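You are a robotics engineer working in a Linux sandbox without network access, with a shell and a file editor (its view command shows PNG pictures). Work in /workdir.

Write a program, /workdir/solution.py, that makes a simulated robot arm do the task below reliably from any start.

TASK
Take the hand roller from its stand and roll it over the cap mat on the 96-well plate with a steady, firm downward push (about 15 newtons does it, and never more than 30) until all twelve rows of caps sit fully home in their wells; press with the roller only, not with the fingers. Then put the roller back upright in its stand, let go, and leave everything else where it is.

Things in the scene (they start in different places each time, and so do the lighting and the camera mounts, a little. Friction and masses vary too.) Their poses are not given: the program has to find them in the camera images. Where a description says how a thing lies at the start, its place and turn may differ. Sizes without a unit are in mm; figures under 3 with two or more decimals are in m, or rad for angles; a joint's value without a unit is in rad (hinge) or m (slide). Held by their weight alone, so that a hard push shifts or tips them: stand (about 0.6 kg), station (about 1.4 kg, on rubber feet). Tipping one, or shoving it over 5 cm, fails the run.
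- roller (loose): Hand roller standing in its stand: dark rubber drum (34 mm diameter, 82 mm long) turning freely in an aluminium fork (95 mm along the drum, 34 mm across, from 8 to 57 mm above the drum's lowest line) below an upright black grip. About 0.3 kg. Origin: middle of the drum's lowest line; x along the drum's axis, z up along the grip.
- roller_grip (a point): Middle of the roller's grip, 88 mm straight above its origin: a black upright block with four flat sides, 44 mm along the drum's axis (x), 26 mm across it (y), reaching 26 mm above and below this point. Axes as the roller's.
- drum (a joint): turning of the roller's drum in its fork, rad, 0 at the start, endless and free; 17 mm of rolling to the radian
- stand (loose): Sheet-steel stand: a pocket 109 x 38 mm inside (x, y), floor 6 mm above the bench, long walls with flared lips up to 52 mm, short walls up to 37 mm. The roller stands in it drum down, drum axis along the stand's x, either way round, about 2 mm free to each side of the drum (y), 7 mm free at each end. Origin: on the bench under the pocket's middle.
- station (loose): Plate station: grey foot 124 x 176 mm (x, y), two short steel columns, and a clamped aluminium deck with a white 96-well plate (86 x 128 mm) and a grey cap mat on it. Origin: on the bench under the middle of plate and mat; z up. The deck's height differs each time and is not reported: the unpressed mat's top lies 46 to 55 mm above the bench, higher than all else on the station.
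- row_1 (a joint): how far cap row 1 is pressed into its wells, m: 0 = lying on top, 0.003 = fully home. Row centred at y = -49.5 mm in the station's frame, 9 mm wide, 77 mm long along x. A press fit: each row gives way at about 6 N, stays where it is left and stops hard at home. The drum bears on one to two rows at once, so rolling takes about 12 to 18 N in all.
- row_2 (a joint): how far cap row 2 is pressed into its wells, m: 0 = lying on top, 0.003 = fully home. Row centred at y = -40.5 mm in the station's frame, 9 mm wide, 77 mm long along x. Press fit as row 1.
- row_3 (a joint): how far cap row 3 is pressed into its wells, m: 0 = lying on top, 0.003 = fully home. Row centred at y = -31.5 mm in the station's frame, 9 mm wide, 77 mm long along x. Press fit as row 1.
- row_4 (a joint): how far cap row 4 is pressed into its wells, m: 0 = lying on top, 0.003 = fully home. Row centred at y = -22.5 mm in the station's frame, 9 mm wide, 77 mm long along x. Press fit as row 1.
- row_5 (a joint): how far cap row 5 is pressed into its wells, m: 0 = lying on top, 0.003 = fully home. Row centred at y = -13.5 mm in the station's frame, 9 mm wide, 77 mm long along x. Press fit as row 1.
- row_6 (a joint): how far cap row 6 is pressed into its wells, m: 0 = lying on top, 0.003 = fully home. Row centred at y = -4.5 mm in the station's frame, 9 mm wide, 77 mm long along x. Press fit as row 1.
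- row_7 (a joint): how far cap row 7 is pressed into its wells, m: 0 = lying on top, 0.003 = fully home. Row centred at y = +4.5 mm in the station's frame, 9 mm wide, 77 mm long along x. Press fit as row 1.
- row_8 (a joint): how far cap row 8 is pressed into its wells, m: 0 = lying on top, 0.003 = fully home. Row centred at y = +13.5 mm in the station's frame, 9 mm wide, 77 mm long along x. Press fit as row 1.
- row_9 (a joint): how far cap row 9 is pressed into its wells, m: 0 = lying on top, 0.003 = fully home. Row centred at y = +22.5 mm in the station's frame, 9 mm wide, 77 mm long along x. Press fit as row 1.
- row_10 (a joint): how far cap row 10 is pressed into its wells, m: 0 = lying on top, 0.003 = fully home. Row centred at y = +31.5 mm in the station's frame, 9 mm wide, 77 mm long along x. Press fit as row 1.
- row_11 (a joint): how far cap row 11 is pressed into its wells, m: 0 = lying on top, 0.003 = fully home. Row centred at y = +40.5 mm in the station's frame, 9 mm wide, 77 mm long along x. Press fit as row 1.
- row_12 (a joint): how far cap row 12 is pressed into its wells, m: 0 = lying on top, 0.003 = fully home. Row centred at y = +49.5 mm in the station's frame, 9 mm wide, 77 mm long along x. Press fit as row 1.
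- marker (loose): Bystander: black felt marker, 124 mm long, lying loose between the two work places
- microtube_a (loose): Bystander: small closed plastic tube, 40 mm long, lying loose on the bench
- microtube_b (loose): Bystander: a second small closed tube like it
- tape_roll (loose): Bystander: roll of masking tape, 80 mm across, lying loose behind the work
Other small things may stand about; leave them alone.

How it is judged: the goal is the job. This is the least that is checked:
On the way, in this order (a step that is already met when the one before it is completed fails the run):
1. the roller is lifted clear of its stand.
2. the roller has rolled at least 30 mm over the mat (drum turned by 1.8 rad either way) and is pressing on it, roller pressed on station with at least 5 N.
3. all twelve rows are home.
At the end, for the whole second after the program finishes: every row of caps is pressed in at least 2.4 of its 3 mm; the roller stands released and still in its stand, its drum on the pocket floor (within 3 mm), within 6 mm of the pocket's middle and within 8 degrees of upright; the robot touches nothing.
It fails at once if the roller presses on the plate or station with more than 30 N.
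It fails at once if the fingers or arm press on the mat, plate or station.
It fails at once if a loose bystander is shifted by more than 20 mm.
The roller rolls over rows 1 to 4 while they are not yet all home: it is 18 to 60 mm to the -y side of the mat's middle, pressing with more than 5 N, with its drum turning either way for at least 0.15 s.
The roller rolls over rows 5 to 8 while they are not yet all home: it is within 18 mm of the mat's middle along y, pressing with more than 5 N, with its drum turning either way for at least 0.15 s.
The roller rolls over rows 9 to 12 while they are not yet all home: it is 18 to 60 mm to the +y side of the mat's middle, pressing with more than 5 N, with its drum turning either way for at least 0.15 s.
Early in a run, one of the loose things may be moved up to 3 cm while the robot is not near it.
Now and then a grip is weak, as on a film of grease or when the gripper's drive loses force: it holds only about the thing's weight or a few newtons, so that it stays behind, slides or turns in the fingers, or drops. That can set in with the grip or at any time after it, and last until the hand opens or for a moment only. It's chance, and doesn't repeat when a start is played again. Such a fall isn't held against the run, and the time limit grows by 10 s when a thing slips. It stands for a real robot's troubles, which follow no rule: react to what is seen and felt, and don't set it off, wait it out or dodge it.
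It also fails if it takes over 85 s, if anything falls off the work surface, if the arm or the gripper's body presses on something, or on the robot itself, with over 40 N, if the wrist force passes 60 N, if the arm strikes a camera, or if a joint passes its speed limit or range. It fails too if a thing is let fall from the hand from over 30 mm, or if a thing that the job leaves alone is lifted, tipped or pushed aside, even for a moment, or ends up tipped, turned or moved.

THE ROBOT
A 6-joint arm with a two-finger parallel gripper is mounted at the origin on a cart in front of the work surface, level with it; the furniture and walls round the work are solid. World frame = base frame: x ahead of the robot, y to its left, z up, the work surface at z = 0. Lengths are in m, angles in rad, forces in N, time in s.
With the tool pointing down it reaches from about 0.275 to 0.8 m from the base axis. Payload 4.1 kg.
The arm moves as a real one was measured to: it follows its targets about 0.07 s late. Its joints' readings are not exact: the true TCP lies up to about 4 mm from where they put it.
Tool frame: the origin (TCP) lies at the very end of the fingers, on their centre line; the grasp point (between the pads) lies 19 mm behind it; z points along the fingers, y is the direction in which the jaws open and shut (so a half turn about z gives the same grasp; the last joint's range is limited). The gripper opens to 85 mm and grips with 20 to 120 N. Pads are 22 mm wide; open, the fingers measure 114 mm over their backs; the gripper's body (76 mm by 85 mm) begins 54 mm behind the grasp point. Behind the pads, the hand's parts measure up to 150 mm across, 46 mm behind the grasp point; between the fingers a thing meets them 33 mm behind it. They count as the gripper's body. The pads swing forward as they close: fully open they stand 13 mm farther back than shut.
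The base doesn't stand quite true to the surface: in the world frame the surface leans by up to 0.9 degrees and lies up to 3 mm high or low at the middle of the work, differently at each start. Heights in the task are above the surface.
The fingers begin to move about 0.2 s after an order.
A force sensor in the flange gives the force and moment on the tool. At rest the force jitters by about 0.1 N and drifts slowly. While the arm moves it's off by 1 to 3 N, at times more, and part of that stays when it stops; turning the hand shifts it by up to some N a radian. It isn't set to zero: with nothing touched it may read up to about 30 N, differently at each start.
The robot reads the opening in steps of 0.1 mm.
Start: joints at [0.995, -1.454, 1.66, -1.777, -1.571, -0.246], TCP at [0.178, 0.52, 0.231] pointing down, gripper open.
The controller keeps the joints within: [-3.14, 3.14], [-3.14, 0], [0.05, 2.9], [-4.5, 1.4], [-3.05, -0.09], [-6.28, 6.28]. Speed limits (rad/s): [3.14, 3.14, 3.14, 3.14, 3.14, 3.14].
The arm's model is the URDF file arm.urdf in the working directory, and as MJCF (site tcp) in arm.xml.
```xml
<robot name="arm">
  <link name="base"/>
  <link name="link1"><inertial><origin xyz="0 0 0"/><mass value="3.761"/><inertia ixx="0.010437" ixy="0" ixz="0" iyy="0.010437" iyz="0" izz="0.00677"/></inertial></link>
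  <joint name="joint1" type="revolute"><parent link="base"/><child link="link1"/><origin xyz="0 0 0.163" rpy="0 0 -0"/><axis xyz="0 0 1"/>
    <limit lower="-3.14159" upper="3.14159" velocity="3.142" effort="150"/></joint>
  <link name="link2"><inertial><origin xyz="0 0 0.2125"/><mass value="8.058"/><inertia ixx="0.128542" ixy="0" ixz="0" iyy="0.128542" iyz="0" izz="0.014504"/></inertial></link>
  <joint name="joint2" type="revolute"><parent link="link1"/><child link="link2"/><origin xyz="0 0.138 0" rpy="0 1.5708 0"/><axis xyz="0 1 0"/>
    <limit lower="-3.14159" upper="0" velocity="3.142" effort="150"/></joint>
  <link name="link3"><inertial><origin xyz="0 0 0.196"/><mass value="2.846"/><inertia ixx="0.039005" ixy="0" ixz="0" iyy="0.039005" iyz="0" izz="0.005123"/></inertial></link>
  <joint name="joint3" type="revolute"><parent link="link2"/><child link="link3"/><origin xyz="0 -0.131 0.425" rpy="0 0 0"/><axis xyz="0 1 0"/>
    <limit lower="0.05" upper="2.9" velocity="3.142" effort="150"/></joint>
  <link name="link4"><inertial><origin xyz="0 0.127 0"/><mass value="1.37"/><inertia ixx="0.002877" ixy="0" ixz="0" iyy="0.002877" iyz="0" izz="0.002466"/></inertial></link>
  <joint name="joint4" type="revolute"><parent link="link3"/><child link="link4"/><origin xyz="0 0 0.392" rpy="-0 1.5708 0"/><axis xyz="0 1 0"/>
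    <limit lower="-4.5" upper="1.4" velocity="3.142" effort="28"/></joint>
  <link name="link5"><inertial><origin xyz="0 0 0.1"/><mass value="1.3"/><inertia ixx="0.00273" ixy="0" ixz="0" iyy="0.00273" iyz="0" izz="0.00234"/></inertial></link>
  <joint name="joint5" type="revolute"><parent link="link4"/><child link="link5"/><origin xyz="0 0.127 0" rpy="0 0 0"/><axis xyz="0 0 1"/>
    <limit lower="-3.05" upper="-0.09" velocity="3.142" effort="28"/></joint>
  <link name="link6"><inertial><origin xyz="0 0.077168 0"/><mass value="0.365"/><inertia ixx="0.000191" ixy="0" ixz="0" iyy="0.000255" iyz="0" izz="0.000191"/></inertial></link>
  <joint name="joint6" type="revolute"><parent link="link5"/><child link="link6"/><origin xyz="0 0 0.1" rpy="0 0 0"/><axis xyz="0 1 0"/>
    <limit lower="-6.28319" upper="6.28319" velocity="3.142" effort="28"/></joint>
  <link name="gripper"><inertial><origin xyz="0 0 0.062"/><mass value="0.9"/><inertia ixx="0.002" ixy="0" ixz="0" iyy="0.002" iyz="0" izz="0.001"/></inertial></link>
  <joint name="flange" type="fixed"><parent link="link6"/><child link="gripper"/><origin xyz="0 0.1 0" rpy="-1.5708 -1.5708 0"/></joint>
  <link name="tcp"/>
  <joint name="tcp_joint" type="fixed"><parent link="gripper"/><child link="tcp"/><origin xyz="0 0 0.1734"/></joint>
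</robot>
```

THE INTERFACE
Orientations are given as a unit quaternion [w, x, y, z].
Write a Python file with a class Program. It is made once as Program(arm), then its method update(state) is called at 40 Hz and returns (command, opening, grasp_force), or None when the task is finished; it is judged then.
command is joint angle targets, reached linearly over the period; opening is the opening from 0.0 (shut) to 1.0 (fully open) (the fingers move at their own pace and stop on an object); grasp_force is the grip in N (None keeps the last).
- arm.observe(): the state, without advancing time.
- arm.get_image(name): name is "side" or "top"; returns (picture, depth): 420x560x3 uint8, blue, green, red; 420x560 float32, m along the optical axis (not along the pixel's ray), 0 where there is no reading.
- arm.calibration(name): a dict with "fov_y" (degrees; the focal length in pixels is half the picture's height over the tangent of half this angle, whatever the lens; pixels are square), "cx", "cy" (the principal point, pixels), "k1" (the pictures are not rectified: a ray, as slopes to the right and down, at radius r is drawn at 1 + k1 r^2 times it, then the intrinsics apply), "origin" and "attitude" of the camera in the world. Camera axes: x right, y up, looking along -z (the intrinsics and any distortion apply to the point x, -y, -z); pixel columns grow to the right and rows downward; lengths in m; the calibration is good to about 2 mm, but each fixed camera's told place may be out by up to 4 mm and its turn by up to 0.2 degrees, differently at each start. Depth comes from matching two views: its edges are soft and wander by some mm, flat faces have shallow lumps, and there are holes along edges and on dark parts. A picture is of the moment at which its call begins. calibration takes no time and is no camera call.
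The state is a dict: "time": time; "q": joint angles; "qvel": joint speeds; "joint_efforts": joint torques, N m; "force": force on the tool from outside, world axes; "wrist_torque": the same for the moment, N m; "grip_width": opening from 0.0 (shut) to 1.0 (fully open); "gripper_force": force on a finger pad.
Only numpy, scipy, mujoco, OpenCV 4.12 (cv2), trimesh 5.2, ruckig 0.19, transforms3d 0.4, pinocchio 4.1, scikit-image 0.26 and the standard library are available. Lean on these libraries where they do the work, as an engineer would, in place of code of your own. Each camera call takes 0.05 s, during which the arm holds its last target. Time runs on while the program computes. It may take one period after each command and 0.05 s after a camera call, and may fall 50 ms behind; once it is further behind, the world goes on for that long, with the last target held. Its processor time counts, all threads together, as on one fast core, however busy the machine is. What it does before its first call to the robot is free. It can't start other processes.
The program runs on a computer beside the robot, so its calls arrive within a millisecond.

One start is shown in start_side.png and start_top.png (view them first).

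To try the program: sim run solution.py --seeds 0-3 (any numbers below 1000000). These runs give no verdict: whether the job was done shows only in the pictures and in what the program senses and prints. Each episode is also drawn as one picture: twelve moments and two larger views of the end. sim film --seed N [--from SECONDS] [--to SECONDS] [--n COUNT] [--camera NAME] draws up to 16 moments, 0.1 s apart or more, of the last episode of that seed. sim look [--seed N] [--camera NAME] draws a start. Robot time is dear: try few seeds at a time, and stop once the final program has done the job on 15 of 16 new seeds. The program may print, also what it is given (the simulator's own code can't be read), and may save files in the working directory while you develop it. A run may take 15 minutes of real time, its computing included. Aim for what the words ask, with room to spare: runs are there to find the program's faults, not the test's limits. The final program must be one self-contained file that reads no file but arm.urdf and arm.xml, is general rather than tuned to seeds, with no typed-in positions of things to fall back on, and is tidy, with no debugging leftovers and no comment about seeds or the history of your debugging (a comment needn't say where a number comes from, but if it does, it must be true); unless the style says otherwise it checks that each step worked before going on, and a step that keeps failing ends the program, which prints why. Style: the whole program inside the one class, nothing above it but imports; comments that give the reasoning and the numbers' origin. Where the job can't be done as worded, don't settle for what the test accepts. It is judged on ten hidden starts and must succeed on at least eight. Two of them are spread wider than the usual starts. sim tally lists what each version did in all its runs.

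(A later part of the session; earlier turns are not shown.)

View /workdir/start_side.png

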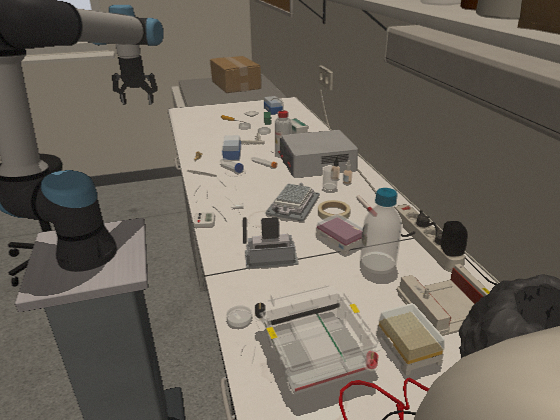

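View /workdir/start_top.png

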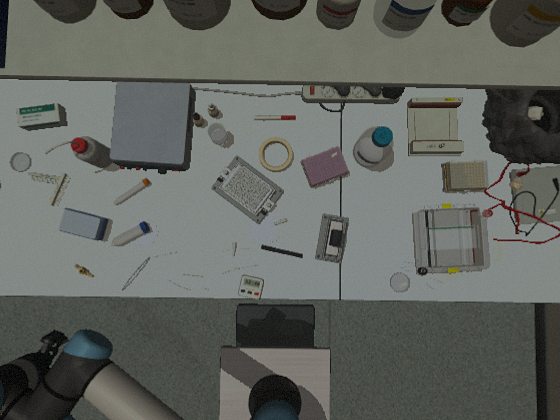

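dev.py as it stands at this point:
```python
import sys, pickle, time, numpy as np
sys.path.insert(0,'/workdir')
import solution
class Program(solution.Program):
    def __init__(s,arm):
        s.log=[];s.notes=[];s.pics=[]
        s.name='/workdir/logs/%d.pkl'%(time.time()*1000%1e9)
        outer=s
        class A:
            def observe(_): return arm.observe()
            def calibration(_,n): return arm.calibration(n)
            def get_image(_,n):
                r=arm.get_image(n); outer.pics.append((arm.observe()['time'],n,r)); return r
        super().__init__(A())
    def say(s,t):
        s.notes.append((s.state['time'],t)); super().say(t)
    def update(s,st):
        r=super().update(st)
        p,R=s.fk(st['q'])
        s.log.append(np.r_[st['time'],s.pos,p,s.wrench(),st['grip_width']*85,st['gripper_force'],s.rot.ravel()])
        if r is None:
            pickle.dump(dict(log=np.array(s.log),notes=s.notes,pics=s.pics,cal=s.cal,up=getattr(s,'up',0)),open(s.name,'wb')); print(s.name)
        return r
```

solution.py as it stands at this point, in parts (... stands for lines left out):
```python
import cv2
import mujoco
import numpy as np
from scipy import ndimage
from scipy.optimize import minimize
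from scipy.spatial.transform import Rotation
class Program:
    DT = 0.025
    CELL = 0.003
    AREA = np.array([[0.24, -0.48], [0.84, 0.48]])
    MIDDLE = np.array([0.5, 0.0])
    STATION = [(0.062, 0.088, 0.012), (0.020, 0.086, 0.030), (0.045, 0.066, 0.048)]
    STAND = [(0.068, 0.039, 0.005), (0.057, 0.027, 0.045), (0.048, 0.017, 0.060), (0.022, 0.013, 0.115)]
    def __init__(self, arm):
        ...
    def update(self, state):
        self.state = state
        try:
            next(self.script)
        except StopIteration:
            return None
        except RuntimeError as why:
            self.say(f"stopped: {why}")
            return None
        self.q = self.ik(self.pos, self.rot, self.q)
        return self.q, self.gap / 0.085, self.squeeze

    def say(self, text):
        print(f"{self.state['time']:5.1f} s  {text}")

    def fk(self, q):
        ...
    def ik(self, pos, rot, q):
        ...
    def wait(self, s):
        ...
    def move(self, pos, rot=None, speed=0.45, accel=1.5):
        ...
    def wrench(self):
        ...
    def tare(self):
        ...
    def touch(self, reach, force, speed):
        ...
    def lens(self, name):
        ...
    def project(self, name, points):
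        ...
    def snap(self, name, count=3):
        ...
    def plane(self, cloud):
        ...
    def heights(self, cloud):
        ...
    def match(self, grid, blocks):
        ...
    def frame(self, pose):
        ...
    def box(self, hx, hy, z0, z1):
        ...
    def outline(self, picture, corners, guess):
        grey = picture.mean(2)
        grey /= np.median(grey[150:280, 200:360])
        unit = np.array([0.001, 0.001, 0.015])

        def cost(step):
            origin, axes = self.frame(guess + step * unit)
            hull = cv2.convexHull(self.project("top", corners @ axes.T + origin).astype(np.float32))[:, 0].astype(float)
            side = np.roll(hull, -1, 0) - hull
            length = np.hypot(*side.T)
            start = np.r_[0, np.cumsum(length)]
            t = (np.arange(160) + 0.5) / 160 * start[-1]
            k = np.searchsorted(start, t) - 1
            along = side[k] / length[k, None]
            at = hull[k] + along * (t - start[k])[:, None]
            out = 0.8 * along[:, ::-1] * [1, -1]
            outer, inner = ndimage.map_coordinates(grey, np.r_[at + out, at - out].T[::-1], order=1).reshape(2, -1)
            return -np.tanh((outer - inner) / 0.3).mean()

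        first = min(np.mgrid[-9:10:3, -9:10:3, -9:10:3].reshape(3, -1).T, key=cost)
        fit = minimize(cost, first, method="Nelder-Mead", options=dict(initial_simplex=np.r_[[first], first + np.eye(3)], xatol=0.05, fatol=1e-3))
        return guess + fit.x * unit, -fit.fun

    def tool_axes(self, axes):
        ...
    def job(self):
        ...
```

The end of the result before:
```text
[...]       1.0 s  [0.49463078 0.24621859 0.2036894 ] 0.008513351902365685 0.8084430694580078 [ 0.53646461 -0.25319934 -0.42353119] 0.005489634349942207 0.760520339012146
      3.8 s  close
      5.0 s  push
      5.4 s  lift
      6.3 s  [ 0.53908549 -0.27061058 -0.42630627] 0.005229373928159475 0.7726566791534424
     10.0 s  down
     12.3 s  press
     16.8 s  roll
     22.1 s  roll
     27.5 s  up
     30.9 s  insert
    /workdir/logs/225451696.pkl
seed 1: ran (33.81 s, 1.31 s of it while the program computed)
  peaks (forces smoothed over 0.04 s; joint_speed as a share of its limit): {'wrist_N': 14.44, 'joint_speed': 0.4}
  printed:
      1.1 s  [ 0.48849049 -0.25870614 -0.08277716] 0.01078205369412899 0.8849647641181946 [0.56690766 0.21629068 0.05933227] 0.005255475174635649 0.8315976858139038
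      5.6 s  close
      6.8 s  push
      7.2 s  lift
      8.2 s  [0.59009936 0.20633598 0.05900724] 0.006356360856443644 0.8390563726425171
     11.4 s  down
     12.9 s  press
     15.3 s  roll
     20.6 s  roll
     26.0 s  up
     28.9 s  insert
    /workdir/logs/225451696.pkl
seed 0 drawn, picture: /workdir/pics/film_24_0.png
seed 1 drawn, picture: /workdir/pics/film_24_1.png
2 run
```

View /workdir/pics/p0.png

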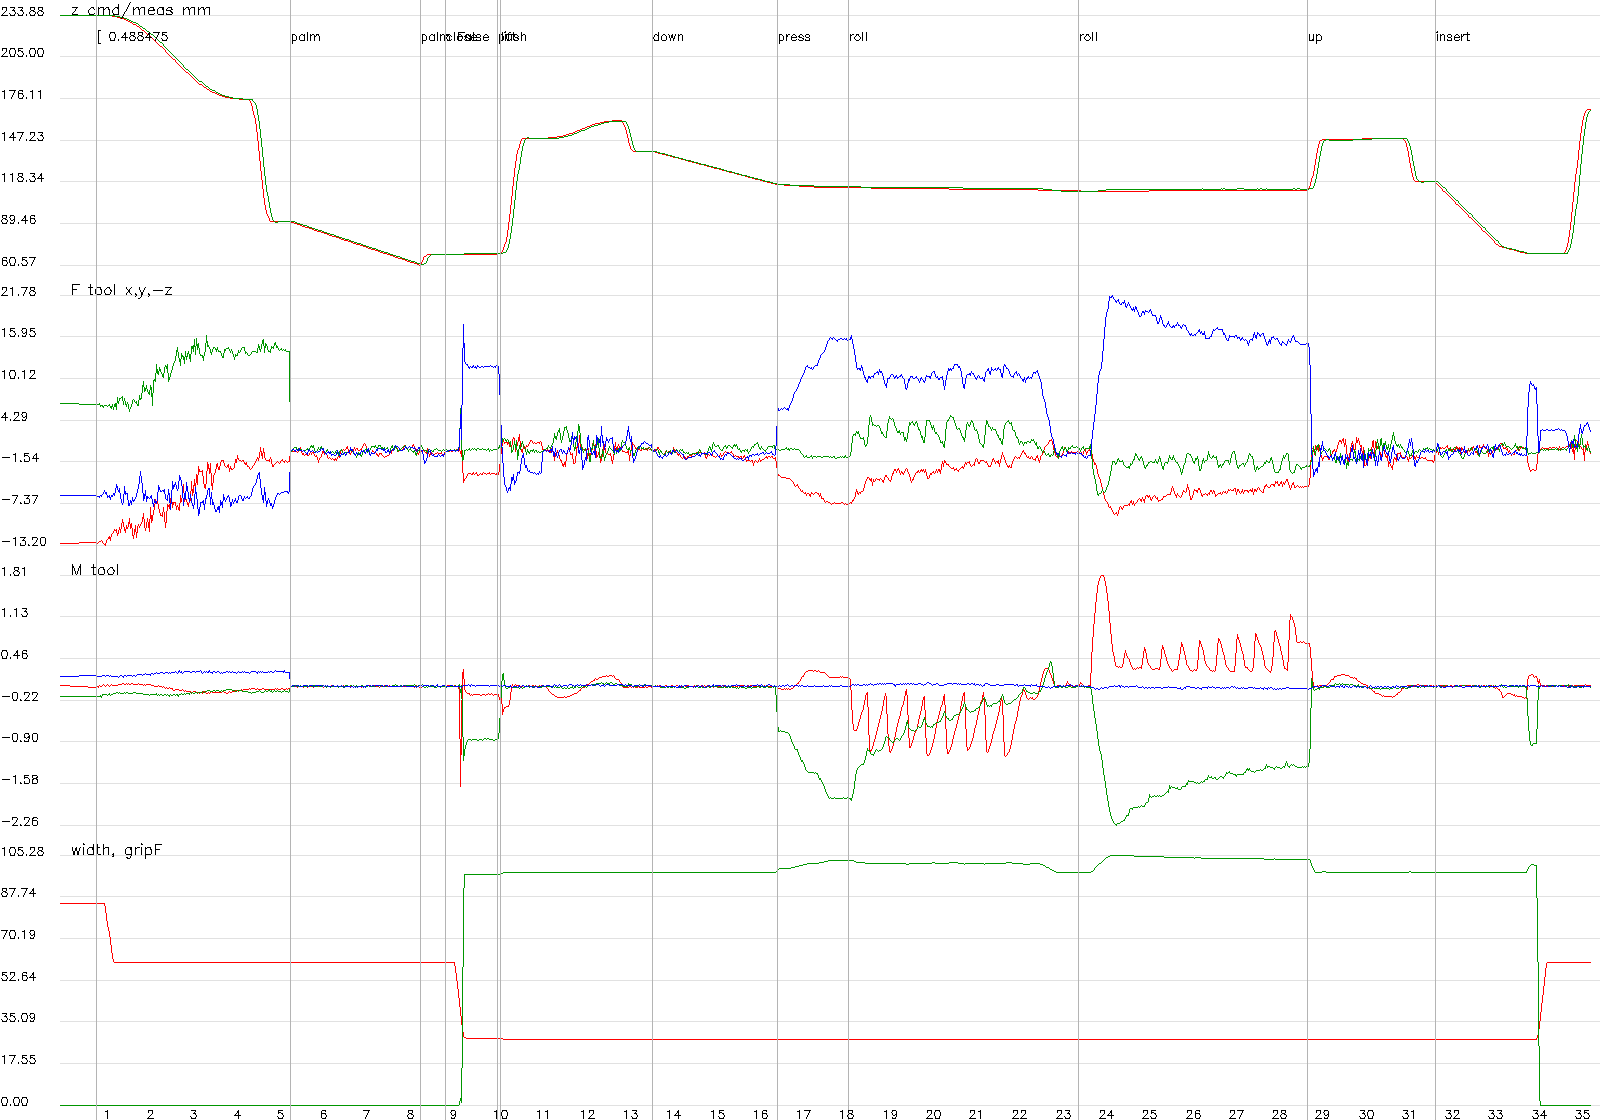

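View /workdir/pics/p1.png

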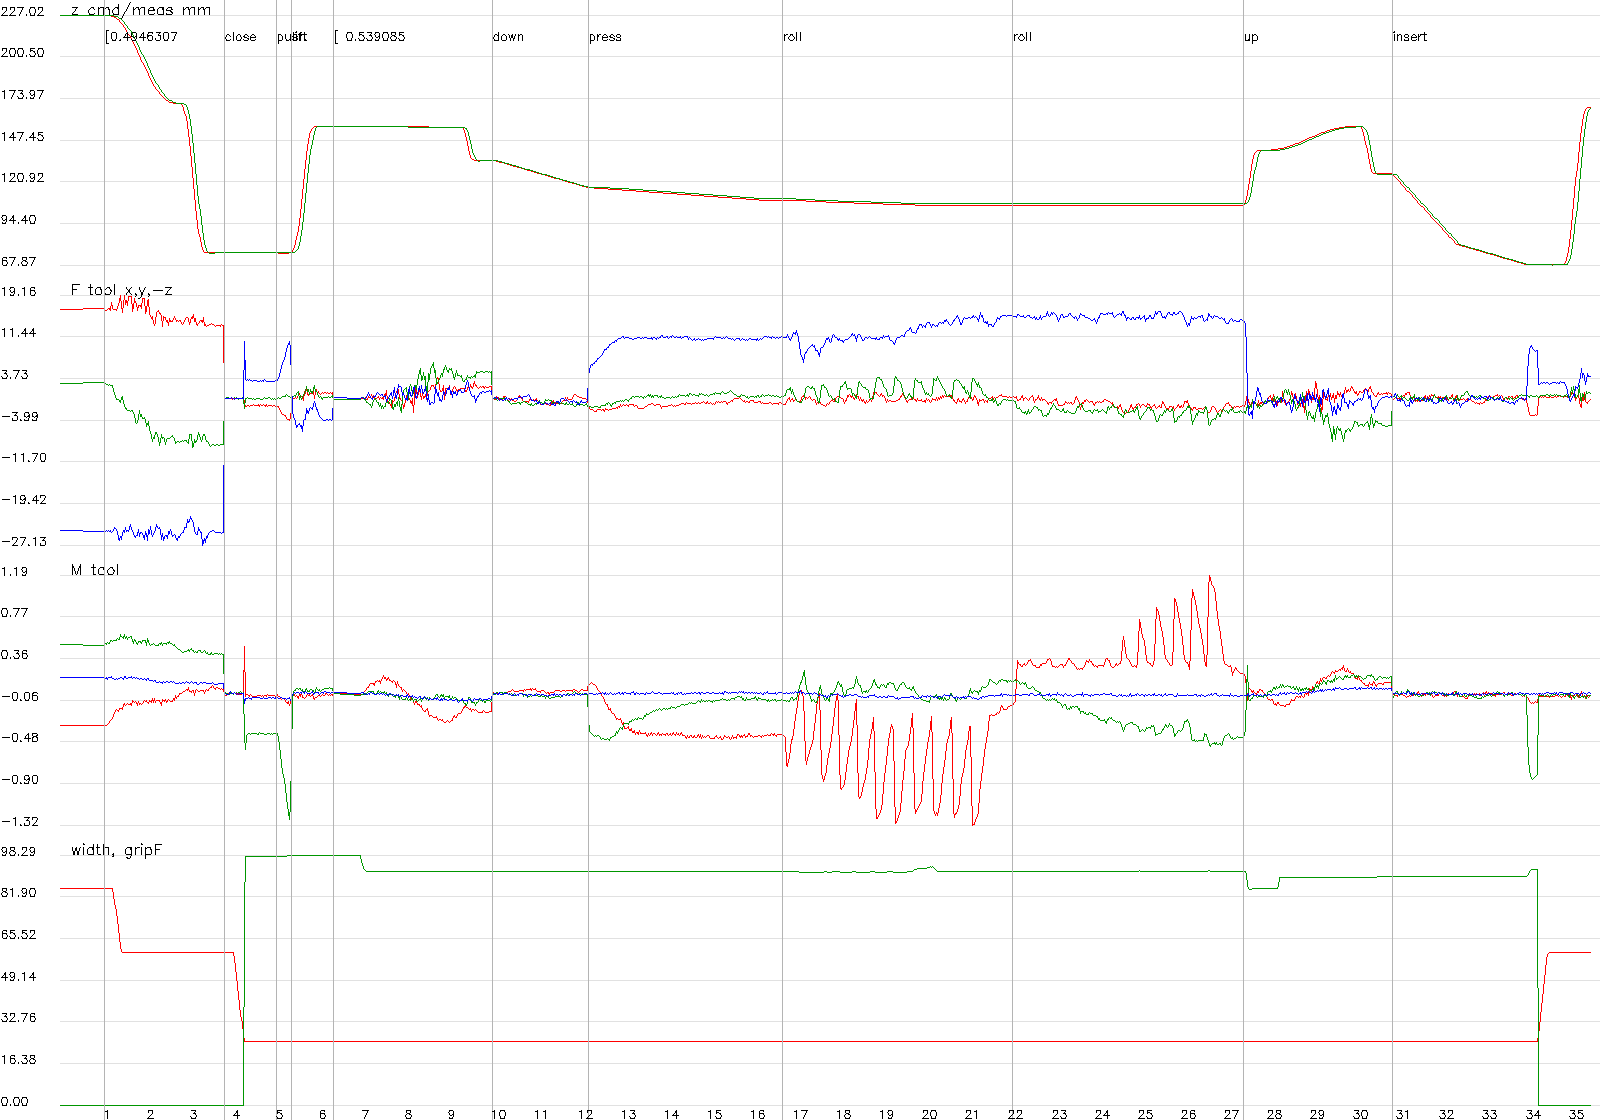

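```bash
cd /workdir; cat > solution.py <<'E'
import cv2
import mujoco
import numpy as np
from scipy import ndimage
from scipy.optimize import minimize
from scipy.spatial.transform import Rotation


class Program:
    """Seal the cap mat with the hand roller, then put the roller back in its stand.

    The top camera finds stand and station: depth for the rough place, dark outlines for the
    fine one. The side camera confirms that they are still there once the hand hides them from
    above. Everything in contact is done by feel. The job is one generator; each `yield` is one
    control period, in which the arm is sent to (self.pos, self.rot).
    """

    class Retry(Exception):
        """A step went wrong in a way that a fresh look can put right."""

    class Stop(Exception):
        """The job cannot be finished."""

    DT = 0.025              # 40 Hz
    STROKE = 0.085          # full opening of the gripper
    PUSH = 15.0             # N on the mat, as the task asks
    SQUEEZE = 100.0         # N of grip: friction alone has to carry the push
    FLOOR = 0.006           # pocket floor above the bench
    # TCP above the drum's lowest line: grip middle (88) less the grasp point's setback (19),
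    # plus 3 mm so that height errors don't bring the finger links down on the grip's top.
    HOLD = 0.072
    # Drum above the bench in transit: clears the mat (55) even after sliding 40 mm in the fingers.
    CARRY = 0.095
    MAT_END = 0.054         # twelve rows of 9 mm, halved
    LEVER = 0.1734 + HOLD   # from the flange's sensor to the drum

    # Height map: the bench within reach, in cells of about one top-camera pixel.
    AREA = np.array([[0.24, -0.48], [0.84, 0.48]])
    CELL = 0.003
    # Shapes as stacked blocks (half x, half y, top). The first is the dark base plate.
    # Sizes that the task does not give (base plates' thickness, the stand's base and lips,
    # the deck's clamps) were read off the camera pictures.
    SHAPES = {
        "station": [(0.063, 0.089, 0.010), (0.020, 0.086, 0.030), (0.045, 0.066, 0.048)],
        "stand": [(0.0685, 0.0395, 0.005), (0.057, 0.027, 0.045)],
    }
    ROLLER_IN_STAND = [(0.048, 0.017, 0.060), (0.022, 0.013, 0.115)]

    def __init__(self, arm):
        cv2.setNumThreads(1)
        self.model = mujoco.MjModel.from_xml_path("arm.xml")
        self.data = mujoco.MjData(self.model)
        self.arm = arm
        self.lenses = {name: self.lens(arm.calibration(name)) for name in ("top", "side")}
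        self.state = arm.observe()
        self.q = np.array(self.state["q"])
        self.pos, self.rot = self.fk(self.q)
        self.gap = self.STROKE
        self.zero = np.zeros(6)             # force sensor's reading with nothing touched
        self.up = np.array([0.0, 0.0, 1.0])  # the bench's normal
        self.poses = {}                     # name -> (x, y, yaw), as the top camera has it
        self.offset = np.zeros(3)           # from the camera's idea of a place to the arm's
        self.sealed = False
        self.script = self.job()

    def update(self, state):
        self.state = state
        try:
            next(self.script)
        except StopIteration:
            return None
        except self.Stop as why:
            self.say(f"stopped: {why}")
            return None
        self.q = self.ik(self.pos, self.rot, self.q)
        return self.q, self.gap / self.STROKE, self.SQUEEZE

    def say(self, text):
        print(f"{self.state['time']:5.1f} s  {text}")

    # ------------------------------------------------------------------ the job

    def job(self):
        self.level()
        self.locate("stand", *self.top_view(1), self.ROLLER_IN_STAND)
        for _ in range(7):
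            try:
                yield from self.survey()
                grip = self.grip_in_stand()
                if grip is None:
                    yield from self.rescue()
                elif self.sealed and self.is_seated(grip):
                    self.say("done: mat sealed, roller standing in its stand")
                    return
                else:
                    yield from self.pick(grip)
                    if not self.sealed:
                        yield from self.seal()
                    yield from self.put_back()
            except self.Retry as why:
                self.say(f"{why}: looking again")
        raise self.Stop("too many attempts have failed")

    def survey(self):
        """Draw the hand in towards the base, where it hides nothing, and look with both cameras."""
        yield from self.rise(self.CARRY + self.HOLD)
        bearing = self.poses["stand"][:2] / np.linalg.norm(self.poses["stand"][:2])
        # 0.29 m is just outside the arm's inner reach of 0.275.
        yield from self.move(np.r_[0.29 * bearing, 0.20], self.facing(self.frame(self.poses["stand"])[1]), speed=0.7)
        self.picture, self.grid = self.top_view()
        side = self.side_view()
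        self.locate("station", self.picture, self.grid)
        self.locate("stand", self.picture, self.grid)
        self.reference = side, dict(self.poses)

    def pick(self, grip):
        origin, axes = self.frame(self.poses["stand"])
        origin = origin + axes[:, 0] * grip[0]
        self.gap = 0.060    # 17 mm to spare on either side of the grip
        yield from self.move(origin + self.up * 0.150, self.facing(axes))
        yield from self.tare()
        self.confirm("stand")
        if (yield from self.descend(self.FLOOR + self.HOLD, 0.06, force=6.0)):
            raise self.Retry("the fingers met something on the way to the grip")
        yield from self.wait(0.1)
        if not self.sealed:
            self.locate("station", *self.top_view())
        for _ in range(3):
            yield from self.clamp()
            # Try the working push on the pocket floor, where a weak grip can do no harm.
            if (yield from self.press(give=0.0)):
                break
            self.say("the grip slides under load: taking hold again")
            yield from self.loosen(self.FLOOR)
        else:
            raise self.Stop("no grip that carries the push")
        # Centring on the grip has shown how far camera and arm disagree across the drum.
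        self.offset = axes[:, 1] * ((self.pos - origin) @ axes[:, 1])
        self.say(f"roller gripped, {1000 * self.offset @ axes[:, 1]:+.1f} mm from where it was seen")

    def seal(self):
        yield from self.rise(self.CARRY + self.HOLD)
        self.check_held()
        origin, axes = self.frame(self.poses["station"])
        yield from self.move(origin + self.offset + self.up * (self.CARRY + self.HOLD), self.facing(axes))
        yield from self.tare()
        self.check_held()
        try:
            self.confirm("station")
        except self.Retry as why:
            self.say(f"{why}: looking again")
            yield from self.survey()
            origin, axes = self.frame(self.poses["station"])
            yield from self.move(origin + self.offset + self.up * (self.CARRY + self.HOLD), self.facing(axes))
            yield from self.tare()
        middle = origin + self.offset
        # Rolling ends on the stand's side of the mat.
        along = axes[:, 1] * np.sign(axes[:2, 1] @ (self.poses["stand"][:2] - origin[:2]))
        for _ in range(4):
            if (yield from self.land()) and (yield from self.roll(middle, along)):
                self.sealed = True
                return
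            self.say("the roller has slid in the fingers: taking hold again on the mat")
            yield from self.unload()
            yield from self.move(self.pos + along * ((middle - self.pos) @ along), speed=0.08)
            yield from self.loosen(self.mat_top - 0.002)
            yield from self.clamp()
            yield from self.rise(self.mat_top + self.HOLD + 0.004)
            yield from self.tare()
        raise self.Stop("the roller keeps sliding in the fingers")

    def land(self):
        """Set the drum on the middle of the mat and build up the push. False if the grip slid."""
        expected = self.mat_top + self.HOLD
        touched = yield from self.descend(expected + 0.008, 0.025)
        if not (touched or (yield from self.descend(expected - 0.020, 0.010))):
            self.check_held()
            raise self.Stop("no mat where it was seen")
        self.say(f"on the mat, {1000 * (self.height() - expected):+.1f} mm from the height expected")
        return abs(self.height() - expected) < 0.007 and (yield from self.press(give=0.003))

    def roll(self, middle, along):
        """Roll to both ends, then back until no row gives way any more. False if the grip slid."""
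        ends = []
        for way in (along, -along):
            # The ends are felt for; 12 mm covers the cameras' and the arm's errors together.
            result = yield from self.stroke(middle, way, self.MAT_END + 0.012)
            if result is None:
                return False
            ends.append(result[0])
        self.say(f"mat's ends felt at {1000 * ends[0]:.1f} and {-1000 * ends[1]:.1f} mm")
        if abs(sum(ends) - 2 * self.MAT_END) > 0.008:
            raise self.Stop("the length rolled is not that of the mat")
        middle = middle + along * (ends[0] - ends[1]) / 2
        # From this end the arm hides the stand least.
        self.locate("stand", *self.top_view())
        for way in (along, -along, along):
            result = yield from self.stroke(middle, way, self.MAT_END - 0.004)
            if result is None:
                return False
            self.say(f"checking pass: largest bump {result[1]:.2f} N")
            # A row standing h proud meets the drum (radius R) at a slope of sqrt(2h/R) and gives
            # way at 6 N, so that 0.3 mm, half of what is allowed, is felt as 1.1 N of drag.
            if result[1] < 1.1:
                return True
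        raise self.Stop("some rows will not stay home")

    def stroke(self, middle, way, limit):
        """Roll under the working push to `limit` past the middle, or to the mat's end.

        Returns (where it stopped, largest bump in the drag), or None if the grip slid.
        """
        start, level = (self.pos - middle) @ way, self.height()
        speed, drags = 0.0, []
        while (self.pos - middle) @ way < limit:
            self.check_held()
            at = (self.tcp() - middle) @ way
            # Home rows are flat, so that sinking means sliding. The level follows the slight
            # slope left by calibration (up to 1 %).
            level = max(self.height(), level - 0.01 * speed * self.DT)
            if self.height() < level - 0.0015:
                return None
            drag = -self.side_force() @ way
            if at > start + 0.008:
                drags.append(drag)
                # Past the last row the drum runs downhill and pulls instead of dragging:
                # 15 N on a radius of 17 mm turn 1 N of drag into 1 N of pull in about 2 mm.
                if at > self.MAT_END - 0.012 and drag < -1.0:
                    at -= 0.002
                    break
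            speed = min(speed + 0.1 * self.DT, 0.025 if at < self.MAT_END - 0.008 else 0.012)
            self.pos = self.pos + way * speed * self.DT
            self.hold_push(self.PUSH)
            yield
        return at, max(drags) - np.median(drags)

    def put_back(self):
        yield from self.rise(self.CARRY + self.HOLD)
        self.check_held()
        origin, axes = self.frame(self.poses["stand"])
        yield from self.move(origin + self.offset + self.up * (self.CARRY + self.HOLD), self.facing(axes))
        yield from self.tare()
        self.check_held()
        seat = self.FLOOR + self.HOLD
        for _ in range(3):
            touched = yield from self.descend(seat + 0.010, 0.035, force=5.0, comply=True)
            touched = touched or (yield from self.descend(seat - 0.015, 0.010, comply=True))
            self.check_held()
            self.say(f"in the stand, {1000 * (self.height() - seat):+.1f} mm from the height expected")
            yield from self.unload()
            if touched and self.height() < seat + 0.008:
                yield from self.open(0.060)
                return
            # Stopped short: either the roller has slid down in the fingers or it has caught on
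            # a wall. Caged in loose fingers it can drop home but not fall over.
            yield from self.loosen(self.FLOOR)
            yield from self.clamp()
            yield from self.rise(seat + 0.010)
            yield from self.tare()
        raise self.Stop("the roller will not go into its stand")

    def rescue(self):
        raise self.Stop("the roller is not in its stand")
        yield

    # ------------------------------------------------------------------ hand and touch

    def width(self):
        return self.state["grip_width"] * self.STROKE

    def check_held(self):
        if self.width() < 0.018:    # the grip is 26 mm thick
            raise self.Retry("the roller has left the fingers")

    def open(self, gap):
        self.gap = gap
        yield from self.wait(0.5)   # 0.2 s before the fingers start, the rest to get there

    def clamp(self):
        """Close slowly, giving way to whichever finger touches first, so the stand isn't shoved."""
        yield from self.open(0.038)
        yield from self.tare()
        for self.gap in np.r_[np.linspace(0.038, 0.020, 36), np.zeros(16)]:
            across = self.rot[:, 1]
            self.pos = self.pos + across * np.clip(0.004 * self.side_force() @ across, -0.012, 0.012) * self.DT
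            yield
        if abs(self.width() - 0.026) > 0.006:
            yield from self.open(0.060)
            raise self.Retry("the fingers did not close flat on the grip")

    def loosen(self, support):
        """Cage the standing roller in open fingers and bring them to the height for a new grip."""
        yield from self.unload()
        yield from self.open(0.036)
        yield from self.rise(support + self.HOLD)
        yield from self.tare()
        yield from self.descend(support + self.HOLD, 0.025)

    def wrench(self):
        return np.r_[self.state["force"], self.state["wrist_torque"]] - self.zero

    def push(self):
        return self.wrench()[:3] @ self.up

    def side_force(self):
        """Sideways force on the drum, from the wrist moment, which is far quieter than the force."""
        return np.cross(self.up, self.wrench()[3:]) / self.LEVER

    def tare(self):
        """Zero the sensor at rest; every move leaves it with a new offset."""
        yield from self.wait(0.15)
        readings = []
        for _ in range(5):
            readings.append(self.wrench())
            yield
        self.zero = self.zero + np.mean(readings, 0)

    def hold_push(self, force):
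        """One step of force control. The arm measures about 12 N/mm in contact, so 0.4 mm/s per
        newton gives a loop of 5 rad/s, well damped with the arm's 0.07 s of lag."""
        self.pos = self.pos + self.up * np.clip(0.0004 * (self.push() - force), -0.004, 0.010) * self.DT
        # The arm's flexing under load would also drag the drum along its axis: give way to that.
        axis = self.rot[:, 0]
        self.pos = self.pos + axis * 0.0002 * (self.wrench()[:3] @ axis) * self.DT

    def press(self, give):
        """Build up the working push. False if the hand sinks further than the support can `give`."""
        start, steady = self.height(), 0
        for _ in range(round(6.0 / self.DT)):
            if start - self.height() > give + 0.002:
                return False
            steady = steady + 1 if self.push() > self.PUSH - 1.5 else 0
            if steady == 6:
                return True
            self.hold_push(self.PUSH + 1.0)
            yield
        return False

    def unload(self):
        """Ease off until the roller just rests on its support."""
        for _ in range(round(1.0 / self.DT)):
            if self.push() < 4.0:
                break
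            self.hold_push(1.0)
            yield

    def descend(self, height, speed, force=3.5, comply=False):
        """Lower the TCP to `height` above the bench. True if something is touched on the way."""
        felt = 0
        while self.height(self.pos) > height:
            felt = felt + 1 if self.push() > force else 0
            if felt == 2:   # a single reading may be noise
                self.pos = self.pos + self.up * (self.height() - self.height(self.pos))
                return True
            self.pos = self.pos - self.up * speed * self.DT
            if comply:
                side = self.side_force()
                self.pos = self.pos + np.clip(0.003 * (side - np.clip(side, -0.5, 0.5)), -0.02, 0.02) * self.DT
            yield
        return False

    # ------------------------------------------------------------------ arm

    def fk(self, q):
        self.data.qpos[:] = q
        mujoco.mj_kinematics(self.model, self.data)
        site = self.data.site("tcp")
        return site.xpos.copy(), site.xmat.reshape(3, 3).copy()

    def ik(self, pos, rot, q):
        """Damped Newton steps from the joint angles q."""
        jac = np.zeros((6, 6))
        for _ in range(20):
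            p, r = self.fk(q)
            error = np.r_[pos - p, Rotation.from_matrix(rot @ r.T).as_rotvec()]
            if np.abs(error).max() < 1e-6:
                break
            mujoco.mj_comPos(self.model, self.data)
            mujoco.mj_jacSite(self.model, self.data, jac[:3], jac[3:], self.model.site("tcp").id)
            q = q + jac.T @ np.linalg.solve(jac @ jac.T + 1e-6 * np.eye(6), error)
        return q

    def tcp(self):
        return self.fk(self.state["q"])[0]

    def height(self, point=None):
        """Height of a point, by default the measured TCP, above the bench."""
        return ((self.tcp() if point is None else point) - self.bench) @ self.up

    def facing(self, axes):
        """Tool axes for an upright roller along axes' x: of the two ways round, the nearer."""
        down = axes * [1, -1, -1]
        return down if down[:, 0] @ self.rot[:, 0] > 0 else down * [-1, -1, 1]

    def wait(self, seconds):
        for _ in range(round(seconds / self.DT)):
            yield

    def move(self, pos, rot=None, speed=0.45, accel=1.5):
        """Straight minimum-jerk move; 1.875 and 5.77 are that profile's peak speed and acceleration."""
        p0, r0 = self.pos, self.rot
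        turn = np.zeros(3) if rot is None else Rotation.from_matrix(rot @ r0.T).as_rotvec()
        length = max(np.linalg.norm(pos - p0), 0.3 * np.linalg.norm(turn))
        steps = int(max(1.875 * length / speed, np.sqrt(5.77 * length / accel)) / self.DT) + 1
        for t in np.arange(1, steps + 1) / steps:
            s = t ** 3 * (10 - 15 * t + 6 * t * t)
            self.pos = p0 + s * (pos - p0)
            self.rot = Rotation.from_rotvec(s * turn).as_matrix() @ r0
            yield

    def rise(self, height):
        yield from self.move(self.pos + self.up * max(height - self.height(self.pos), 0.0), accel=1.0)

    # ------------------------------------------------------------------ cameras

    @staticmethod
    def lens(cal):
        """Camera axes (x right, y down, z ahead), place, focal length, principal point and k1."""
        axes = Rotation.from_quat(np.roll(cal["attitude"], -1)).as_matrix() * [1, -1, -1]
        focal = 210 / np.tan(np.radians(cal["fov_y"]) / 2)
        return axes, np.array(cal["origin"]), focal, np.array([cal["cx"], cal["cy"]]), cal["k1"]

    def project(self, camera, points):
        axes, origin, focal, centre, k1 = self.lenses[camera]
        local = (points - origin) @ axes
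        ray = local[:, :2] / local[:, 2:]
        return ray * (1 + k1 * (ray ** 2).sum(1, keepdims=True)) * focal + centre

    def shoot(self, camera, count):
        """Mean of several shots: a grey picture and the depth points over the bench."""
        pictures, depths = map(np.array, zip(*[self.arm.get_image(camera) for _ in range(count)]))
        seen = (depths > 0).sum(0)
        v, u = np.nonzero(seen)
        axes, origin, focal, centre, k1 = self.lenses[camera]
        ray = (np.c_[u, v] - centre) / focal
        ray /= 1 + k1 * (ray ** 2).sum(1, keepdims=True)
        cloud = (np.c_[ray, np.ones(len(ray))] * (depths.sum(0)[v, u] / seen[v, u])[:, None]) @ axes.T + origin
        keep = ((cloud[:, :2] > self.AREA[0]) & (cloud[:, :2] < self.AREA[1])).all(1)
        keep &= (cloud[:, 2] > -0.04) & (cloud[:, 2] < 0.15)    # leaves out the floor and the arm
        return pictures.mean((0, 3), dtype=np.float32), cloud[keep]

    def bench_plane(self, cloud):
        """(slope x, slope y, height at the middle), shedding the clutter step by step."""
        rows = np.c_[cloud[:, :2] - self.AREA.mean(0), np.ones(len(cloud))]
        plane = np.array([0.0, 0.0, np.median(cloud[:, 2])])
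        for tolerance in (0.012, 0.008, 0.005, 0.004, 0.004):
            near = np.abs(rows @ plane - cloud[:, 2]) < tolerance
            plane = np.linalg.lstsq(rows[near], cloud[near, 2], rcond=None)[0]
        return plane

    def level(self):
        """Measure the bench's lean. Its height is taken as zero: that is good to 3 mm, whereas
        the depth pictures put it up to 10 mm off."""
        slope = np.mean([self.bench_plane(self.shoot(camera, 1)[1])[:2] for camera in self.lenses], 0)
        self.up = np.r_[-slope, 1.0] / np.linalg.norm(np.r_[-slope, 1.0])
        self.bench = np.r_[self.AREA.mean(0), 0.0]

    def frame(self, pose):
        """Origin and axes of something standing on the bench at (x, y, yaw)."""
        slope = -self.up[:2] / self.up[2]
        heading = np.array([np.cos(pose[2]), np.sin(pose[2])])
        x = np.r_[heading, slope @ heading]
        x /= np.linalg.norm(x)
        return np.r_[pose[:2], slope @ (pose[:2] - self.bench[:2])], np.array([x, np.cross(self.up, x), self.up]).T

    def top_view(self, count=2):
        """Grey picture, scaled to the bench's brightness, and a map of heights above the bench."""
        picture, cloud = self.shoot("top", count)
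        plane = self.bench_plane(cloud)
        heights = cloud[:, 2] - (cloud[:, :2] - self.AREA.mean(0)) @ plane[:2] - plane[2]
        u, v = self.project("top", cloud[np.abs(heights) < 0.004]).round().astype(int).T
        grid = np.full(np.round((self.AREA[1] - self.AREA[0]) / self.CELL).astype(int) + 1, -1, np.float32)
        np.maximum.at(grid, tuple(np.round((cloud[:, :2] - self.AREA[0]) / self.CELL).astype(int).T), heights)
        nearest = ndimage.distance_transform_edt(grid < -0.5, return_distances=False, return_indices=True)
        return picture / np.median(picture[v, u]), grid[tuple(nearest)]

    def side_view(self):
        """Fine detail only, in log brightness, which the arm's shadow hardly changes."""
        picture = np.log(self.arm.get_image("side")[0].mean(2, dtype=np.float32) + 20)
        return cv2.GaussianBlur(picture, (0, 0), 0.8) - cv2.GaussianBlur(picture, (0, 0), 3.0)

    def cells(self, pose):
        """The height map's cells in the frame of a pose."""
        x, y = np.indices(self.grid.shape) * self.CELL + (self.AREA[0] - pose[:2])[:, None, None]
        c, s = np.cos(pose[2]), np.sin(pose[2])
        return c * x + s * y, c * y - s * x

    @staticmethod
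    def box(half_x, half_y, bottom, top):
        return np.array([[x, y, z] for x in (-half_x, half_x) for y in (-half_y, half_y) for z in (bottom, top)])

    def locate(self, name, picture, grid, extra=()):
        blocks = self.SHAPES[name] + list(extra)
        last = self.poses.get(name)
        guess = self.match(grid, blocks, last)
        pose, contrast = self.outline(picture, self.box(*blocks[0][:2], 0.0, blocks[0][2]), guess)
        self.say(f"{name} {pose.round(4)} {contrast:.2f} guess {((pose - guess) * [1000, 1000, 57]).round(1)}")
        if contrast < 0.35:     # true outlines score 0.6 to 0.9
            raise self.Stop(f"the {name} cannot be made out")
        self.poses[name] = pose
        if name == "station":
            self.grid = grid
            x, y = self.cells(pose)
            self.mat_top = np.clip(np.median(grid[(np.abs(x) < 0.028) & (np.abs(y) < 0.044)]), 0.046, 0.055)

    def match(self, grid, blocks, last=None):
        """Rough pose of a block shape in the height map: anywhere, or near where it last was."""
        reach = 40      # cells: holds the largest shape at any turn
        a, b = np.mgrid[-reach:reach + 1, -reach:reach + 1] * self.CELL
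        corner, yaws = np.zeros(2, int), np.radians(np.arange(-90, 90, 9))
        grid = np.pad(grid, reach)
        if last is not None:
            spread = 15     # cells: a thing may have been moved by 3 cm
            corner = np.maximum(np.round((last[:2] - self.AREA[0]) / self.CELL).astype(int) - spread, 0)
            size = 2 * (reach + spread) + 1
            grid = grid[corner[0]:corner[0] + size, corner[1]:corner[1] + size]
            yaws = last[2] + np.radians(np.arange(-18, 19, 6))
        found = []
        for yaw in yaws:
            x, y = np.abs(a * np.cos(yaw) + b * np.sin(yaw)), np.abs(b * np.cos(yaw) - a * np.sin(yaw))
            shape = np.zeros(x.shape, np.float32)
            for half_x, half_y, top in blocks:
                shape[(x < half_x) & (y < half_y)] = top
            mask = ((x < blocks[0][0] + 0.008) & (y < blocks[0][1] + 0.008)).astype(np.float32)
            cost = cv2.matchTemplate(grid, cv2.GaussianBlur(shape, (0, 0), 1.2), cv2.TM_SQDIFF, mask=mask)
            cell = np.unravel_index(cost.argmin(), cost.shape)
            found.append((cost[cell] / mask.sum(), *(self.AREA[0] + (corner + cell) * self.CELL), yaw))
        return np.array(min(found)[1:])

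    def contrast(self, picture, points):
        """How much darker (-1 to 1) the top picture is just inside the points' outline than outside."""
        hull = cv2.convexHull(self.project("top", points).astype(np.float32))[:, 0].astype(float)
        sides = np.roll(hull, -1, 0) - hull
        lengths = np.hypot(*sides.T)
        starts = np.r_[0, np.cumsum(lengths)]
        t = (np.arange(160) + 0.5) / 160 * starts[-1]
        k = np.searchsorted(starts, t) - 1
        along = sides[k] / lengths[k, None]
        at, out = hull[k] + along * (t - starts[k])[:, None], 0.8 * along[:, ::-1] * [1, -1]
        outer, inner = ndimage.map_coordinates(picture, np.r_[at + out, at - out].T[::-1], order=1).reshape(2, -1)
        return np.tanh((outer - inner) / 0.3).mean()    # saturates, so no one strong edge rules

    def outline(self, picture, corners, guess):
        """Fit a dark box's outline. Depth edges wander by some mm; those in the picture don't."""
        unit = np.array([0.001, 0.001, 0.015])      # each moves the outline by about 1 mm

        def cost(step):
            origin, axes = self.frame(guess + step * unit)
            return -self.contrast(picture, corners @ axes.T + origin)

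        first = min(np.mgrid[-9:10:3, -9:10:3, -9:10:3].reshape(3, -1).T, key=cost)
        simplex = np.r_[[first], first + np.eye(3)]
        fit = minimize(cost, first, method="Nelder-Mead", options=dict(initial_simplex=simplex, xatol=0.05, fatol=1e-3))
        return guess + fit.x * unit, -fit.fun

    def grip_in_stand(self):
        """Place of the roller's grip in the stand's frame, or None if the roller isn't standing there."""
        stand = self.poses["stand"]
        x, y = self.cells(stand)
        if np.percentile(self.grid[(np.abs(x) < 0.025) & (np.abs(y) < 0.025)], 90) < 0.085:
            return None
        pose, contrast = self.outline(self.picture, self.box(0.022, 0.0125, self.FLOOR + 0.062, self.FLOOR + 0.114), stand)
        grip = (pose - stand)[:2] @ self.frame(stand)[1][:2, :2]
        self.say(f"grip {(grip * 1000).round(1)} {contrast:.2f}")
        return grip if contrast > 0.5 else None

    @staticmethod
    def is_seated(grip):
        """Allowed are 6 mm, and across the drum a lean of 8 degrees: 10 mm at the grip, which is
        71 mm above the drum's axis."""
        return abs(grip[0]) < 0.005 and abs(grip[1]) < 0.010

    def confirm(self, name):
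        """Check from the side that a thing is where the top camera last saw it."""
        before, poses = self.reference
        half_x, half_y, _ = self.SHAPES[name][0]
        corners = self.box(half_x, half_y, 0.0, 0.05)
        then, now = (self.project("side", corners @ axes.T + origin)
                     for origin, axes in (self.frame(poses[name]), self.frame(self.poses[name])))
        (u0, v0), (u1, v1) = then.min(0).astype(int), then.max(0).astype(int)
        reach = 16      # pixels: over 3 cm anywhere on the bench
        window = self.side_view()[v0 - reach:v1 + reach, u0 - reach:u1 + reach]
        mask = np.zeros((v1 - v0, u1 - u0), np.uint8)
        cv2.fillConvexPoly(mask, cv2.convexHull((then - [u0, v0]).astype(np.int32)), 1)
        _, likeness, _, best = cv2.minMaxLoc(cv2.matchTemplate(window, before[v0:v1, u0:u1], cv2.TM_CCORR_NORMED, mask=mask))
        miss = np.array(best) - reach - (now - then).mean(0)
        self.say(f"confirm {name} {likeness:.2f} {miss.round(1)}")
        if np.linalg.norm(miss) > 1.5:
            raise self.Retry(f"the {name} has been moved")
E
sed -i "s#s.name=.*#import os; s.name='/workdir/logs/%s.pkl'%os.urandom(3).hex()#" dev.py
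time sim run dev.py --seeds 2-5
```

```text
seed 2: stopped at 35.82 s: the program stopped with an error, or used up its computing time (35.82 s, 1.44 s of it while the program computed)
  peaks (forces smoothed over 0.04 s; joint_speed as a share of its limit): {'wrist_N': 14.88, 'joint_speed': 1.0}
  printed:
    Traceback (most recent call last):
      File "/workdir/dev.py", line 22, in update
        pickle.dump(dict(log=np.array(s.log),notes=s.notes,pics=s.pics,cal=s.cal,up=getattr(s,'up',0)),open(s.name,'wb')); print(s.name)
                                                                           ^^^^^
    AttributeError: 'Program' object has no attribute 'cal'
      0.0 s  stand [ 0.4896  0.2181 -0.3969] 0.77 guess [-2.4 -3.9  4.2]
      2.0 s  station [ 0.5265 -0.122  -0.0872] 0.71 guess [-1.5 -2.  -5. ]
      2.0 s  stand [ 0.4895  0.2181 -0.3983] 0.77 guess [ 0.5 -3.9 -0.1]
      2.0 s  grip [0.1 0.8] 0.89
      4.1 s  confirm stand 0.99 [0. 0.]
      5.5 s  station [ 0.5265 -0.1221 -0.0869] 0.67 guess [-1.5 -2.1  0. ]
      8.3 s  roller gripped, -0.2 mm from where it was seen
     10.8 s  confirm station 0.43 [0. 1.]
     13.0 s  on the mat, +1.4 mm from the height expected
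     23.2 s  mat's ends felt at 53.1 and -54.2 mm
     23.2 s  stand [ 0.4896  0.2181 -0.3976] 0.77 guess [ 0.6 -6.9  0. ]
     27.9 s  checking pass: largest bump 0.30 N
     33.4 s  in the stand, -1.5 mm from the height expected
     35.7 s  station [ 0.5265 -0.122  -0.0868] 0.71 guess [-1.5 -2.   0. ]
     35.7 s  stand [ 0.4896  0.2181 -0.3965] 0.80 guess [ 0.6 -3.9  0.1]
     35.7 s  grip [-0.4  3.7] 0.90
     35.7 s  done: mat sealed, roller standing in its stand
seed 3: stopped at 34.08 s: the program stopped with an error, or used up its computing time (34.08 s, 1.5 s of it while the program computed)
  peaks (forces smoothed over 0.04 s; joint_speed as a share of its limit): {'wrist_N': 15.33, 'joint_speed': 0.9}
  printed:
    Traceback (most recent call last):
      File "/workdir/dev.py", line 22, in update
        pickle.dump(dict(log=np.array(s.log),notes=s.notes,pics=s.pics,cal=s.cal,up=getattr(s,'up',0)),open(s.name,'wb')); print(s.name)
                                                                           ^^^^^
    AttributeError: 'Program' object has no attribute 'cal'
      0.0 s  stand [ 0.4189 -0.1617 -0.3073] 0.81 guess [1.9 3.3 0.4]
      2.4 s  station [ 0.5724  0.1515 -0.0648] 0.80 guess [-3.6 -4.5  5.3]
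      2.4 s  stand [ 0.4189 -0.1617 -0.307 ] 0.81 guess [1.9 3.3 0. ]
      2.4 s  grip [ 0.7 -0.4] 0.90
      4.3 s  confirm stand 0.86 [0. 0.]
      5.6 s  station [ 0.5724  0.1516 -0.065 ] 0.79 guess [-3.6 -4.4 -0. ]
      8.3 s  roller gripped, +0.1 mm from where it was seen
     10.7 s  confirm station 0.60 [0. 0.]
     12.8 s  on the mat, +2.4 mm from the height expected
     21.7 s  mat's ends felt at 50.3 and -56.6 mm
     21.7 s  stand [ 0.4189 -0.1617 -0.3071] 0.81 guess [ 1.9  3.3 -0. ]
     26.4 s  checking pass: largest bump 0.34 N
     31.8 s  in the stand, +0.0 mm from the height expected
     33.9 s  station [ 0.5725  0.1515 -0.0653] 0.80 guess [-3.5 -4.5 -0. ]
     33.9 s  stand [ 0.4189 -0.1617 -0.3075] 0.81 guess [ 1.9  3.3 -0. ]
     33.9 s  grip [-0.8 -2.2] 0.93
     33.9 s  done: mat sealed, roller standing in its stand
seed 4: stopped at 36.64 s: the program stopped with an error, or used up its computing time (36.64 s, 1.39 s of it while the program computed)
  peaks (forces smoothed over 0.04 s; joint_speed as a share of its limit): {'wrist_N': 15.3, 'joint_speed': 0.59}
  printed:
    Traceback (most recent call last):
      File "/workdir/dev.py", line 22, in update
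        pickle.dump(dict(log=np.array(s.log),notes=s.notes,pics=s.pics,cal=s.cal,up=getattr(s,'up',0)),open(s.name,'wb')); print(s.name)
                                                                           ^^^^^
    AttributeError: 'Program' object has no attribute 'cal'
      0.0 s  stand [ 0.608   0.1836 -0.2956] 0.71 guess [-4.  -5.4  1.1]
      2.0 s  station [ 0.5249 -0.2608 -0.2037] 0.67 guess [-0.1  0.2 -2.7]
      2.0 s  stand [ 0.608   0.1836 -0.2955] 0.71 guess [-7.  -5.4  0. ]
      2.0 s  grip [-0.   0.7] 0.95
      4.4 s  confirm stand 0.89 [0. 0.]
      5.8 s  station [ 0.5427 -0.27   -0.2107] 0.62 guess [-0.3  0.  -0.4]
      8.8 s  roller gripped, -0.0 mm from where it was seen
     11.7 s  confirm station 0.51 [ 0.  -0.1]
     13.8 s  on the mat, +1.4 mm from the height expected
     23.5 s  mat's ends felt at 52.2 and -54.7 mm
     23.5 s  stand [ 0.608   0.1837 -0.2951] 0.70 guess [-16.   -2.3   0. ]
     28.2 s  checking pass: largest bump 0.26 N
     33.9 s  in the stand, +0.1 mm from the height expected
     36.4 s  station [ 0.5428 -0.27   -0.2101] 0.62 guess [-3.2 -0.   0. ]
     36.4 s  stand [ 0.608   0.1836 -0.2952] 0.70 guess [-7.  -2.4 -0. ]
     36.4 s  grip [-0.2 -4.6] 0.84
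     36.4 s  done: mat sealed, roller standing in its stand
seed 5: stopped at 36.69 s: the program stopped with an error, or used up its computing time (36.69 s, 1.44 s of it while the program computed)
  peaks (forces smoothed over 0.04 s; joint_speed as a share of its limit): {'wrist_N': 15.45, 'joint_speed': 1.0}
  printed:
    Traceback (most recent call last):
      File "/workdir/dev.py", line 22, in update
        pickle.dump(dict(log=np.array(s.log),notes=s.notes,pics=s.pics,cal=s.cal,up=getattr(s,'up',0)),open(s.name,'wb')); print(s.name)
                                                                           ^^^^^
    AttributeError: 'Program' object has no attribute 'cal'
      0.0 s  stand [ 0.4597 -0.2123 -0.4066] 0.73 guess [ 0.7  3.7 -5.3]
      2.4 s  station [ 0.466   0.1871 -0.3421] 0.75 guess [ 1.   1.1 -1.6]
      2.4 s  stand [ 0.4597 -0.2123 -0.4064] 0.72 guess [0.7 3.7 0. ]
      2.4 s  grip [ 0.6 -0.3] 0.93
      4.4 s  confirm stand 0.97 [0. 0.]
      5.7 s  station [ 0.4402  0.1988 -0.3442] 0.75 guess [-0.8  0.8 -0.1]
      8.5 s  roller gripped, +0.1 mm from where it was seen
     11.2 s  confirm station 0.64 [-0.6 -0.5]
     13.4 s  on the mat, -0.2 mm from the height expected
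     23.8 s  mat's ends felt at 53.4 and -53.9 mm
     23.8 s  stand [ 0.4597 -0.2123 -0.4071] 0.72 guess [-2.3  6.7 -0. ]
     28.5 s  checking pass: largest bump 0.36 N
     34.2 s  in the stand, -1.6 mm from the height expected
     36.5 s  station [ 0.4402  0.1988 -0.3445] 0.75 guess [-0.8  0.8 -0. ]
     36.5 s  stand [ 0.4598 -0.2123 -0.4077] 0.72 guess [ 0.8  3.7 -0. ]
     36.5 s  grip [-1.   1.6] 0.91
     36.5 s  done: mat sealed, roller standing in its stand
seed 2 drawn, picture: /workdir/pics/film_28_2.png
seed 3 drawn, picture: /workdir/pics/film_28_3.png
seed 4 drawn, picture: /workdir/pics/film_28_4.png
seed 5 drawn, picture: /workdir/pics/film_28_5.png
4 run

real	2m39.243s
user	0m0.066s
sys	0m0.012s
```

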